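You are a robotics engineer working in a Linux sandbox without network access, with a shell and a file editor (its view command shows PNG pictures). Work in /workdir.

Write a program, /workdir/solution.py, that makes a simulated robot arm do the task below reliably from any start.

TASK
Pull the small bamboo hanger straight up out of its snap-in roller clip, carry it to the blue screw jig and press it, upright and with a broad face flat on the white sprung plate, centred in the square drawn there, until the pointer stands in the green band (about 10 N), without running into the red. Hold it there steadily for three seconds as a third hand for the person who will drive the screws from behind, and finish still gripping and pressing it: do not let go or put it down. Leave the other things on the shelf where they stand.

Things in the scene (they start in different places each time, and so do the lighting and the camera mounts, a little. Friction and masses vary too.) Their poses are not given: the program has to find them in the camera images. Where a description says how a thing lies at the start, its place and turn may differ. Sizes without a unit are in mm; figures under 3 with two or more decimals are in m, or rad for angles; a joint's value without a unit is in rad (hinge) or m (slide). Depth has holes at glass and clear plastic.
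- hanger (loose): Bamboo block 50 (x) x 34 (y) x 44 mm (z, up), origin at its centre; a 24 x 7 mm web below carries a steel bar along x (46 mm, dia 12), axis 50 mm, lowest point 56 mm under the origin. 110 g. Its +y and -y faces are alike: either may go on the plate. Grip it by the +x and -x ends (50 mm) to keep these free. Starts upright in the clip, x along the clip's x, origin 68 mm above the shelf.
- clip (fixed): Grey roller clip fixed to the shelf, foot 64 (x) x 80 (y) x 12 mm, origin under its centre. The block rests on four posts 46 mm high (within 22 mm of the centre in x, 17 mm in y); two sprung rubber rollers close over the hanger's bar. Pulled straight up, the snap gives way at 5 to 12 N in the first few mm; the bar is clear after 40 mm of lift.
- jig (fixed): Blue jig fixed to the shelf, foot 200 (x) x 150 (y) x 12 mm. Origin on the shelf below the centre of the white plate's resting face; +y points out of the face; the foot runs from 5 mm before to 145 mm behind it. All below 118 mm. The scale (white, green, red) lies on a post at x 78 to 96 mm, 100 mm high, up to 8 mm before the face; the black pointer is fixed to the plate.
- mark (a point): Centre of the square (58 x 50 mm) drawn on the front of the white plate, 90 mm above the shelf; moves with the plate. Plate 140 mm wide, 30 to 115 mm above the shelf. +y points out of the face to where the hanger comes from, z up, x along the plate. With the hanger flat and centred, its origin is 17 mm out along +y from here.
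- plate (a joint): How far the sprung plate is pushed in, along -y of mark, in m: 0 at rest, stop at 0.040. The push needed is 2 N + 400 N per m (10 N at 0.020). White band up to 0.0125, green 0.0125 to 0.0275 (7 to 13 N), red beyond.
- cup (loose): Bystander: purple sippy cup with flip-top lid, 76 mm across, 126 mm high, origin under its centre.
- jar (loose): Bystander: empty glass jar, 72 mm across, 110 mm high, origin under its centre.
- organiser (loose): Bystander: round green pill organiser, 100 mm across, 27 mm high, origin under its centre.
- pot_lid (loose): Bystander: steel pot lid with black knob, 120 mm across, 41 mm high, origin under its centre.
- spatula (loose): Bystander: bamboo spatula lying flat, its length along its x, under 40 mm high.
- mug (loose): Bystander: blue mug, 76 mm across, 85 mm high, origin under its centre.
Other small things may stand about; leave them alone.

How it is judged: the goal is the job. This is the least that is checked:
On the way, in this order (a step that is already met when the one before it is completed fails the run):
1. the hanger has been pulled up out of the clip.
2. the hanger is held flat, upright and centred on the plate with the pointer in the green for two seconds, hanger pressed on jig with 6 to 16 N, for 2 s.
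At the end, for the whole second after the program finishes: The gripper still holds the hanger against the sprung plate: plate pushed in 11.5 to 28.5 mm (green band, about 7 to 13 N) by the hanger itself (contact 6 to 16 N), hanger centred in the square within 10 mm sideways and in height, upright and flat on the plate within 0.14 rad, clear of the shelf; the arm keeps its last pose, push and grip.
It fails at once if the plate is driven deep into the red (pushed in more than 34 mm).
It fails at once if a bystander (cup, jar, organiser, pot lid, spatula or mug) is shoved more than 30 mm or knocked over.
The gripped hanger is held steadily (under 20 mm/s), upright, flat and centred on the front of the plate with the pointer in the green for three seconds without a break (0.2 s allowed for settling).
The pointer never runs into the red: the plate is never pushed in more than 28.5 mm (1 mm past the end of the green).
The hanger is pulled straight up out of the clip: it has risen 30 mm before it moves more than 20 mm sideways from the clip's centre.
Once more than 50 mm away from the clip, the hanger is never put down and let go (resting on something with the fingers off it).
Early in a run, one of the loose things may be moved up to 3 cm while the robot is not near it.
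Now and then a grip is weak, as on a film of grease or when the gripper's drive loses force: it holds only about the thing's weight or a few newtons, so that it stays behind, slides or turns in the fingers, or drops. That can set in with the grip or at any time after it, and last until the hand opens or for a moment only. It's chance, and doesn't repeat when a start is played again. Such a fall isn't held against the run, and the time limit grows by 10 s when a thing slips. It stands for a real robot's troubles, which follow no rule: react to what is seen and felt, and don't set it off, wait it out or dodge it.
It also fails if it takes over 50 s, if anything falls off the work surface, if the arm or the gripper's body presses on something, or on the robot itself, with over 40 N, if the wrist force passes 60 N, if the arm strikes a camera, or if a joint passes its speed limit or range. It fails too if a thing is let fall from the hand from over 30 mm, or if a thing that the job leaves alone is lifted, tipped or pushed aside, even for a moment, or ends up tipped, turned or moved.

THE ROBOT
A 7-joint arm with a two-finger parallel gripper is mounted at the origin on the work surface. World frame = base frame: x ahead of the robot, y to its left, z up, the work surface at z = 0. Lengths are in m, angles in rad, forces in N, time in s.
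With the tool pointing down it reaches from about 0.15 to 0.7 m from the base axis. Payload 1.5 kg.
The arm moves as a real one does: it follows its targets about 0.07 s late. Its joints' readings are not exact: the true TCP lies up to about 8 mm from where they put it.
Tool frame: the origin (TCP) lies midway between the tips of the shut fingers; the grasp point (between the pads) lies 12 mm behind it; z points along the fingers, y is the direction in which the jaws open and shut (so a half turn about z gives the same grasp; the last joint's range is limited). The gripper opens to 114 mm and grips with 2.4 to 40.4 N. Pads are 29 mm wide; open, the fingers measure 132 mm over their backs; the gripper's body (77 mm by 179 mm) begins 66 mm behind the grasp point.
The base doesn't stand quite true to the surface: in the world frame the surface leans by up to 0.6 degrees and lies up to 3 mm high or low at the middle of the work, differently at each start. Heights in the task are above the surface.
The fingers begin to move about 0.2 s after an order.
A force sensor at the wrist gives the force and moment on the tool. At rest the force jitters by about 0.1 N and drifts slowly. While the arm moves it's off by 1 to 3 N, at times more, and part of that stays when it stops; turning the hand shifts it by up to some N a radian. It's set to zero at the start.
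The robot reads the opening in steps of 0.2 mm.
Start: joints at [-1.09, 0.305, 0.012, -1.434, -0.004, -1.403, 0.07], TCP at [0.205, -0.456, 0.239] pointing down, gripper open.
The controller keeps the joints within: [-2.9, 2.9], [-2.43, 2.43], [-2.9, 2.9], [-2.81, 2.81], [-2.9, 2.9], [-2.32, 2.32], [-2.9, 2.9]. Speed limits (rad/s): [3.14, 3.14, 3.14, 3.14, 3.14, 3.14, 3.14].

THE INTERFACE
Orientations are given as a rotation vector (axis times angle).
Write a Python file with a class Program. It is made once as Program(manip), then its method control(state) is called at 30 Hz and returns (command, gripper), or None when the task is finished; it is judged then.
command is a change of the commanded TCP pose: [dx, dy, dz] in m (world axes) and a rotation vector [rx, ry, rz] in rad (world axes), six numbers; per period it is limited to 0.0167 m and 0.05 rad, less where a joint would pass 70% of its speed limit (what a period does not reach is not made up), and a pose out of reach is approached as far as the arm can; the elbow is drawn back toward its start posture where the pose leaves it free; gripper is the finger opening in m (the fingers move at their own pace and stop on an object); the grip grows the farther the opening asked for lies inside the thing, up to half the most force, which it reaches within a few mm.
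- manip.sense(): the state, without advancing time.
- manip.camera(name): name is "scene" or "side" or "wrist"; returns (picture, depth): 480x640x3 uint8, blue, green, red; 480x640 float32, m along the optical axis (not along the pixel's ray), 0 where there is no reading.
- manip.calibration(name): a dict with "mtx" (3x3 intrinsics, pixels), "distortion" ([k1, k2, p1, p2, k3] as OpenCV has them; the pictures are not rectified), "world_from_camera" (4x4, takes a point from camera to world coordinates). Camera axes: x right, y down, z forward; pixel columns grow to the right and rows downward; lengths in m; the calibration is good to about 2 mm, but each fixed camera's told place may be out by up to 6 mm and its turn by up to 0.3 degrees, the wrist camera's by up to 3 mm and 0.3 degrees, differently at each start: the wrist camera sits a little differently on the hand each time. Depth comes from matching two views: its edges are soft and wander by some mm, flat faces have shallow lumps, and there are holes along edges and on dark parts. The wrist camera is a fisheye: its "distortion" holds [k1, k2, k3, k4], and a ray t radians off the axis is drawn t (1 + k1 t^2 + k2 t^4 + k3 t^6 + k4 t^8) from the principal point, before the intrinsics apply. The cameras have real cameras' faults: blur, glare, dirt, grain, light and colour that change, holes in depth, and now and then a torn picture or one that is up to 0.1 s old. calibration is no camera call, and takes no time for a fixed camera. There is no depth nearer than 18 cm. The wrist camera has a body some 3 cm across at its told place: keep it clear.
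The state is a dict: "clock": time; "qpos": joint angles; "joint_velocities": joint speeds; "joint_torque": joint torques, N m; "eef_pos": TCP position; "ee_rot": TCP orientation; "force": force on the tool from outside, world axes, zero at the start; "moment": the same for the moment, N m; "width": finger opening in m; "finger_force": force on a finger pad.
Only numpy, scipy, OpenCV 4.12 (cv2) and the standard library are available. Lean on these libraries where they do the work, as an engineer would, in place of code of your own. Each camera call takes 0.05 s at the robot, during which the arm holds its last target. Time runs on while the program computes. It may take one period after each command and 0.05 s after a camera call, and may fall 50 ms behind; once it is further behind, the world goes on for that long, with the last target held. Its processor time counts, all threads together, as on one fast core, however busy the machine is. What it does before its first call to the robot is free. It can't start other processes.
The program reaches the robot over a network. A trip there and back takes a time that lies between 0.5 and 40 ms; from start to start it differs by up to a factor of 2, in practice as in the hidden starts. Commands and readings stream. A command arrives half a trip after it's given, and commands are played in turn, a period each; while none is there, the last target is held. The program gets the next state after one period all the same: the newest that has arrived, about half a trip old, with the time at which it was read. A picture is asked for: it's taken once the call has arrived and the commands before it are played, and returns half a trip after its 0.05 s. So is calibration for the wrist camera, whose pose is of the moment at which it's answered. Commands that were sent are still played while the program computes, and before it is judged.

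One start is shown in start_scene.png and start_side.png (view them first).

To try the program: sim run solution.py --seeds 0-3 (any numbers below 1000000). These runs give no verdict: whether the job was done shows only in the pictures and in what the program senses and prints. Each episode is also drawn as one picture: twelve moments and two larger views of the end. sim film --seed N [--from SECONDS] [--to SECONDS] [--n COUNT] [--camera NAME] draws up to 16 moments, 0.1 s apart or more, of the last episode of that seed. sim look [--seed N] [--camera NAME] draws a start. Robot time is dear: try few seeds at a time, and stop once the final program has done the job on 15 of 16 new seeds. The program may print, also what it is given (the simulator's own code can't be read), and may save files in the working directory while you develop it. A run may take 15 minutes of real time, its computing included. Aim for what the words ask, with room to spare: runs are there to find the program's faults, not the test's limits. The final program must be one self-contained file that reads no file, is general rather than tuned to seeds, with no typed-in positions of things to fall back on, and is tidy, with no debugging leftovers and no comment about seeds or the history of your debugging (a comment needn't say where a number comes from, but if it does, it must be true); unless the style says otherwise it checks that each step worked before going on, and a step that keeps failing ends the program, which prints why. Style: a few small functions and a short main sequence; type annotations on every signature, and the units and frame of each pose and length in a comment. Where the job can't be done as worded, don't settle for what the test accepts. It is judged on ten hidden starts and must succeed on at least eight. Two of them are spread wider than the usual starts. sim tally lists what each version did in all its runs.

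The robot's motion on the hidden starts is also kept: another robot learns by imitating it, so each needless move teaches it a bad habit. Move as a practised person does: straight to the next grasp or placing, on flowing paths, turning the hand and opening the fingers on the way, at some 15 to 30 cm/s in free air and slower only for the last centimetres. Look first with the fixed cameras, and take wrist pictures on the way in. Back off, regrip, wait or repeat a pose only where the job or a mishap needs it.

View /workdir/start_scene.png

View /workdir/start_side.png

```bash
cd /workdir; ls -la; sim --help; sim run --help; sim look --help; sim film --help; nproc; python3 -V
```

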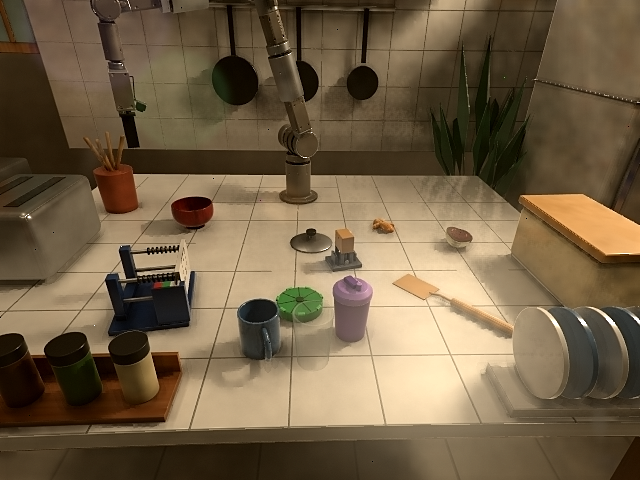

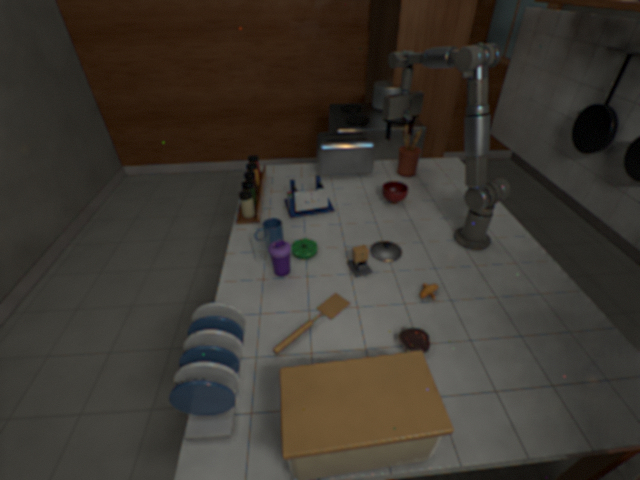

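```text
total 768
drwxr-xr-x  3 agent agent   4096 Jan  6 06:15 .
drwxr-xr-x 23 root  root    4096 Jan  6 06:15 ..
drwxr-xr-x  2 agent agent   4096 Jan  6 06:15 pics
-rw-r--r--  1 agent agent 396593 Jan  1  1970 start_scene.png
-rw-r--r--  1 agent agent 373183 Jan  1  1970 start_side.png
usage: sim [-h] {run,look,film,tally} ...

positional arguments:
  {run,look,film,tally}

options:
  -h, --help            show this help message and exit
usage: sim run [-h] [--seeds SEEDS] [--film] program

positional arguments:
  program

options:
  -h, --help     show this help message and exit
  --seeds SEEDS
  --film
usage: sim look [-h] [--seed SEED] [--camera CAMERA]

options:
  -h, --help       show this help message and exit
  --seed SEED
  --camera CAMERA
usage: sim film [-h] [--seed SEED] [--from START] [--to STOP] [--n N]
                [--camera CAMERA]

options:
  -h, --help       show this help message and exit
  --seed SEED
  --from START
  --to STOP
  --n N
  --camera CAMERA
4
Python 3.13.15
```

```bash
cd /workdir; mkdir -p data; cat > cap.py <<'E'
import numpy as np, pickle, os, time
class Program:
    def __init__(s, m):
        s.m=m
    def control(s, st):
        d={'st':st}
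        for n in ('scene','side','wrist'):
            d[n]=[s.m.camera(n) for _ in range(2)]
            d[n+'_cal']=s.m.calibration(n)
        print(st, s.m.sense()['clock'])
        for n in ('scene','side','wrist'): print(d[n+'_cal'])
        k=len([f for f in os.listdir('data') if f.startswith('start')])
        pickle.dump(d,open('data/start_%d.pkl'%(time.time()*1000),'wb'))
        return None
E
time sim run cap.py --seeds 0-1; ls data pics; for s in 2 3 4 5; do sim look --seed $s; done
```

```text
seed 0: ran (1.98 s, 0.15 s of it while the program computed)
  peaks (forces smoothed over 0.04 s; joint_speed as a share of its limit): {'wrist_N': 0.16, 'joint_speed': 0.0}
  printed:
    {'clock': 0.0, 'qpos': array([-1.08816264e+00,  3.04909346e-01,  1.45431604e-02, -1.43392525e+00,
           -3.41713280e-04, -1.40371917e+00,  6.94211322e-02]), 'joint_velocities': array([-0.00421322, -0.00119928, -0.00468786,  0.00105209, -0.00152173,
            0.00153787,  0.00336095]), 'joint_torque': array([-1.03170418e-01, -1.98102508e+01, -5.22341993e-01,  1.06126390e+01,
           -4.52513463e-01,  1.38289561e-02,  1.40484628e-02]), 'eef_pos': array([ 0.20807082, -0.45438509,  0.2382902 ]), 'ee_rot': array([-2.63846307e+00,  1.69797762e+00, -1.76408434e-03]), 'force': array([0., 0., 0.]), 'moment': array([-0.00159525, -0.00103186, -0.0023995 ]), 'finger_force': 0.0, 'width': 0.114144} 0.6667
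    {'mtx': array([[399.1,   0. , 322.9],
           [  0. , 399.1, 250.5],
           [  0. ,   0. ,   1. ]]), 'distortion': array([0.0277, 0.    , 0.    , 0.    , 0.    ]), 'world_from_camera': array([[ 0.08289141,  0.54978199, -0.83118516,  1.34448987],
           [ 0.99649021, -0.03595602,  0.07559387,  0.00926969],
           [ 0.01167404, -0.83453396, -0.55083282,  0.57874922],
           [ 0.        ,  0.        ,  0.        ,  1.        ]])}
    {'mtx': array([[332.28571429,   0.        , 324.64285714],
           [  0.        , 332.28571429, 240.92857143],
           [  0.        ,   0.        ,   1.        ]]), 'distortion': array([-0.0238,  0.    ,  0.    ,  0.    ,  0.    ]), 'world_from_camera': array([[-0.99850129,  0.01973217, -0.05104727,  0.66023162],
           [ 0.05196457,  0.63448683, -0.7711849 ,  0.94603297],
           [ 0.01717167, -0.77268176, -0.63456129,  0.80634376],
           [ 0.        ,  0.        ,  0.        ,  1.        ]])}
    {'mtx': array([[152.5 ,   0.  , 320.5 ],
           [  0.  , 152.2 , 237.15],
           [  0.  ,   0.  ,   1.  ]]), 'distortion': array([ 0.1013, -0.0175,  0.    ,  0.    ]), 'world_from_camera': array([[-0.91013861, -0.40028366, -0.10686768,  0.25204139],
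           [-0.41428467,  0.8768142 ,  0.24405955, -0.51747515],
           [-0.00398995,  0.26640167, -0.96385384,  0.40310214],
           [ 0.        ,  0.        ,  0.        ,  1.        ]])}
seed 1: ran (2.02 s, 0.28 s of it while the program computed)
  peaks (forces smoothed over 0.04 s; joint_speed as a share of its limit): {'wrist_N': 0.7, 'joint_speed': 0.02}
  printed:
    {'clock': 0.0, 'qpos': array([-1.09150789e+00,  3.09299431e-01,  1.44930363e-02, -1.43864420e+00,
            1.09624787e-03, -1.40015578e+00,  6.95916017e-02]), 'joint_velocities': array([-0.01010317,  0.00239714,  0.00151283, -0.00063966, -0.01460667,
            0.00130607, -0.00513731]), 'joint_torque': array([ 1.29253136e-01, -1.52019524e+01, -5.61966980e-01,  8.32571851e+00,
           -3.80660057e-01, -1.69052147e-01,  9.73482221e-03]), 'eef_pos': array([ 0.20668076, -0.45440363,  0.23432785]), 'ee_rot': array([-2.63189142,  1.70086071,  0.00473046]), 'force': array([0., 0., 0.]), 'moment': array([ 0.00236785, -0.00541754,  0.00160283]), 'finger_force': 0.0, 'width': 0.114144} 0.7083
    {'mtx': array([[399.1,   0. , 322.9],
           [  0. , 399.1, 250.5],
           [  0. ,   0. ,   1. ]]), 'distortion': array([0.0277, 0.    , 0.    , 0.    , 0.    ]), 'world_from_camera': array([[ 0.12088735,  0.51384477, -0.84932314,  1.35160477],
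           [ 0.99264159, -0.05654629,  0.10707562, -0.0086292 ],
           [ 0.00699418, -0.85601757, -0.51689942,  0.53183858],
           [ 0.        ,  0.        ,  0.        ,  1.        ]])}
    {'mtx': array([[332.28571429,   0.        , 324.64285714],
           [  0.        , 332.28571429, 240.92857143],
           [  0.        ,   0.        ,   1.        ]]), 'distortion': array([-0.0238,  0.    ,  0.    ,  0.    ,  0.    ]), 'world_from_camera': array([[-0.99647939,  0.05963261, -0.05893033,  0.66639046],
           [ 0.0833902 ,  0.63242851, -0.77011704,  0.96528207],
           [-0.00865486, -0.77231997, -0.63517475,  0.81204023],
           [ 0.        ,  0.        ,  0.        ,  1.        ]])}
    {'mtx': array([[152.5 ,   0.  , 320.5 ],
           [  0.  , 152.2 , 237.15],
           [  0.  ,   0.  ,   1.  ]]), 'distortion': array([ 0.1013, -0.0175,  0.    ,  0.    ]), 'world_from_camera': array([[-0.91201536, -0.39587741, -0.10728028,  0.2501659 ],
           [-0.41012696,  0.8770883 ,  0.25002399, -0.51880958],
           [-0.00488457,  0.27202425, -0.962278  ,  0.398561  ],
           [ 0.        ,  0.        ,  0.        ,  1.        ]])}
2 run
data:
start_1799216210693.pkl
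start_1799216211439.pkl

pics:
picture: /workdir/pics/look_1.png
picture: /workdir/pics/look_2.png
picture: /workdir/pics/look_3.png
picture: /workdir/pics/look_4.png

real	0m39.652s
user	0m0.058s
sys	0m0.023s
```

```bash
cd /workdir; cat > v.py <<'E'
import pickle,glob,cv2,numpy as np
for i,f in enumerate(sorted(glob.glob('data/start_*'))):
    d=pickle.load(open(f,'rb'))
    rows=[]
    for n in ('scene','side','wrist'):
        im,dp=d[n][0]
        c=cv2.applyColorMap(np.clip(dp/1.8*255,0,255).astype('u1'),cv2.COLORMAP_TURBO);c[dp==0]=0
        rows.append(np.vstack([im,c]))
    cv2.imwrite(f'pics/s{i}.png',np.hstack(rows))
ims=[cv2.imread(f'pics/look_{i}.png') for i in range(1,5)]
print(ims[0].shape)
cv2.imwrite('pics/looks.png',np.vstack([np.hstack(ims[:2]),np.hstack(ims[2:])]))
E
python3 v.py; python3 -c "import matplotlib"
```

View /workdir/pics/s0.png

View /workdir/pics/looks.png

```text
(480, 640, 3)
Traceback (most recent call last):
  File "<string>", line 1, in <module>
    import matplotlib
ModuleNotFoundError: No module named 'matplotlib'
```

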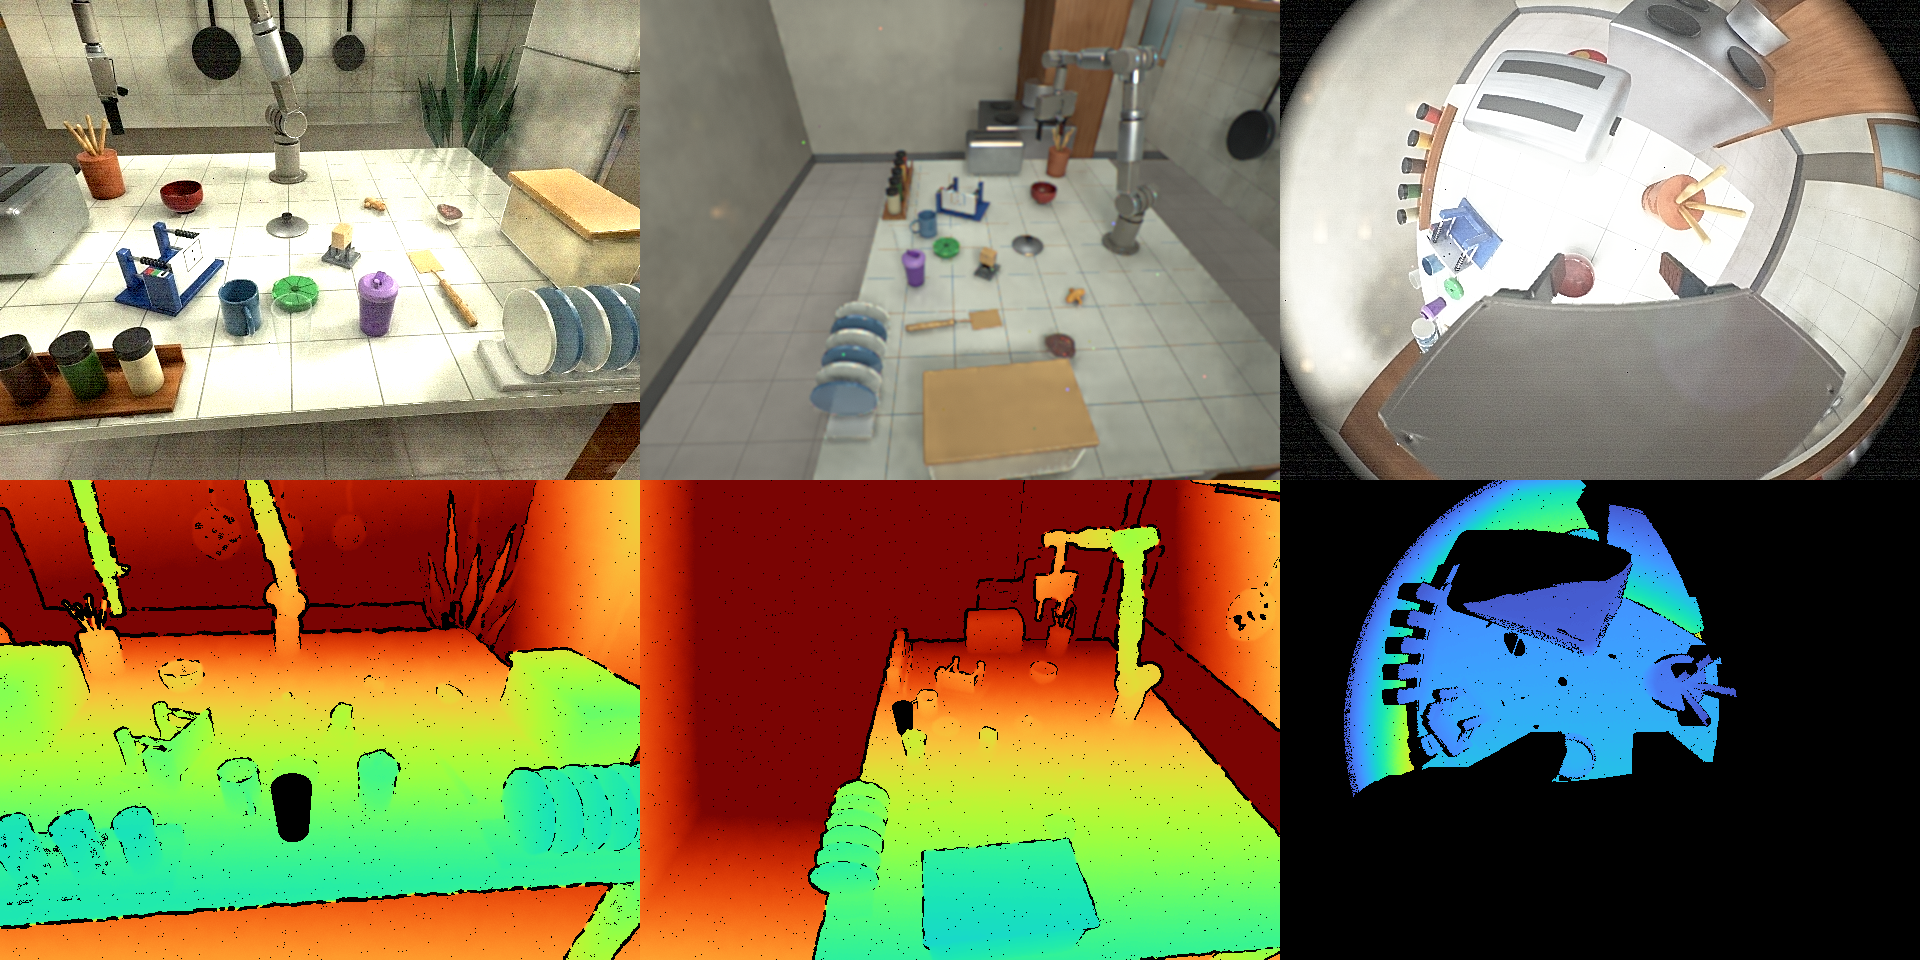

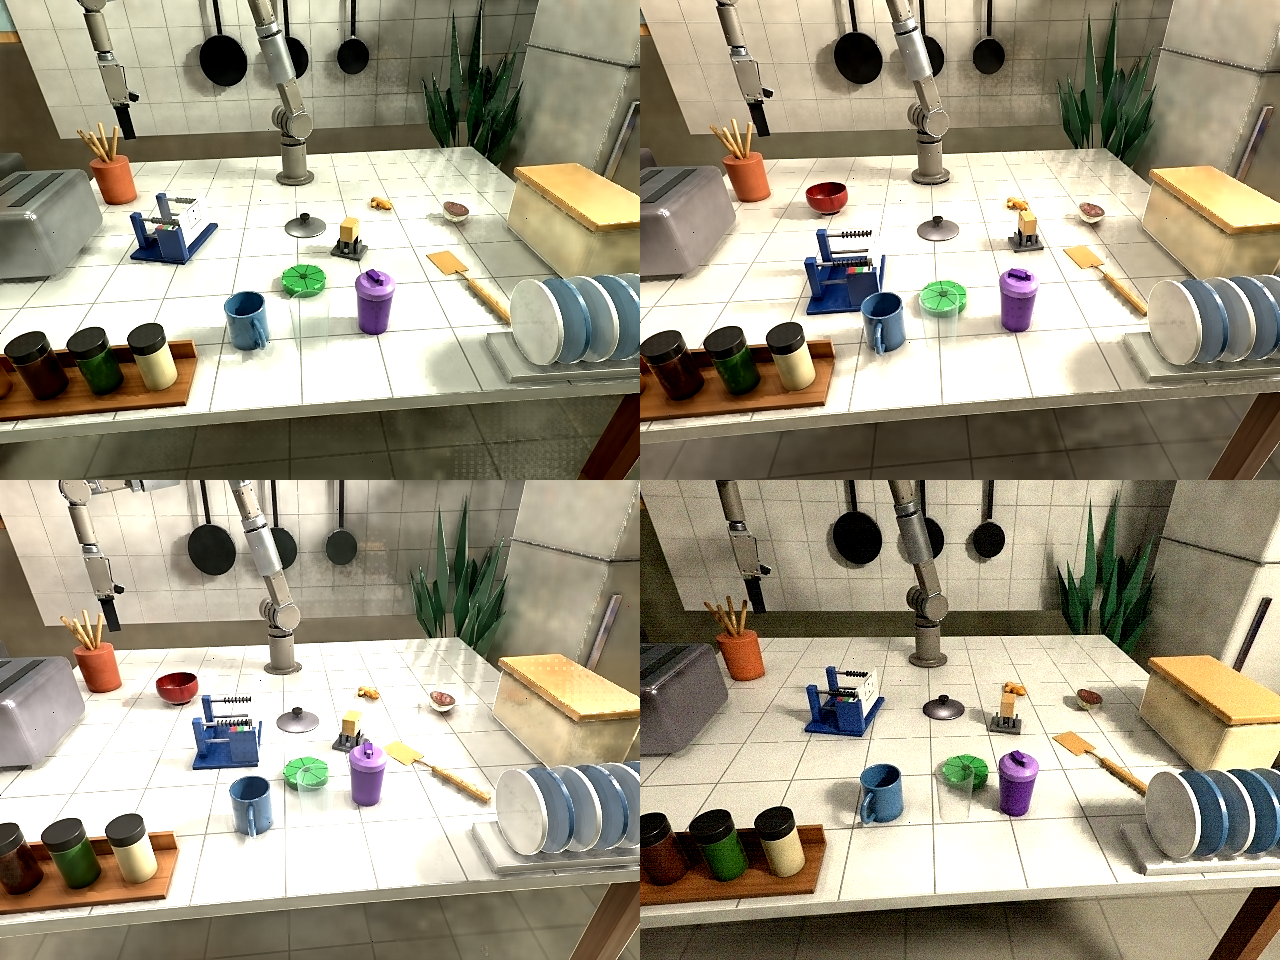

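```bash
cd /workdir; cat > u.py <<'E'
import pickle,glob,cv2,numpy as np
def cloud(dp,cal,fish=False):
    v,u=np.mgrid[:480,:640]
    p=np.stack([u,v],-1).reshape(-1,1,2).astype('f8')
    if fish: r=cv2.fisheye.undistortPoints(p,cal['mtx'],cal['distortion'])
    else: r=cv2.undistortPoints(p,cal['mtx'],cal['distortion'])
    r=np.c_[r.reshape(-1,2),np.ones(len(r))]*dp.reshape(-1,1)
    T=cal['world_from_camera']
    return (r@T[:3,:3].T+T[:3,3]).reshape(480,640,3)
def top(P,col,x0,x1,y0,y1,res,r=1):
    W=int((y1-y0)/res);H=int((x1-x0)/res)
    im=np.zeros((H,W,3),'u1');im2=im.copy()
    m=(P[:,0]>x0)&(P[:,0]<x1)&(P[:,1]>y0)&(P[:,1]<y1)&(P[:,2]<0.2)&(P[:,2]>-.02)
    P=P[m];col=col[m];o=np.argsort(P[:,2]);P=P[o];col=col[o]
    c=cv2.applyColorMap(np.clip((P[:,2]+.01)/.15*255,0,255).astype('u1')[:,None],cv2.COLORMAP_TURBO)[:,0]
    for p,a,b in zip(P,col,c):
        q=(int((p[1]-y0)/res),int((p[0]-x0)/res))
        cv2.circle(im,q,r,a.tolist(),-1);cv2.circle(im2,q,r,b.tolist(),-1)
    return im,im2
E
cat > v.py <<'E'
from u import *
for i,f in enumerate(sorted(glob.glob('data/start_*'))):
    d=pickle.load(open(f,'rb'))
    rows=[]
    for n in ('scene','side'):
        im,dp=d[n][0]
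        P=cloud(dp,d[n+'_cal'])
        rows.append(np.hstack(top(P[dp>0],im[dp>0],0.1,0.8,-.55,.35,.001)))
    cv2.imwrite(f'pics/t{i}.png',np.vstack(rows))
E
python3 v.py
```

View /workdir/pics/t0.png

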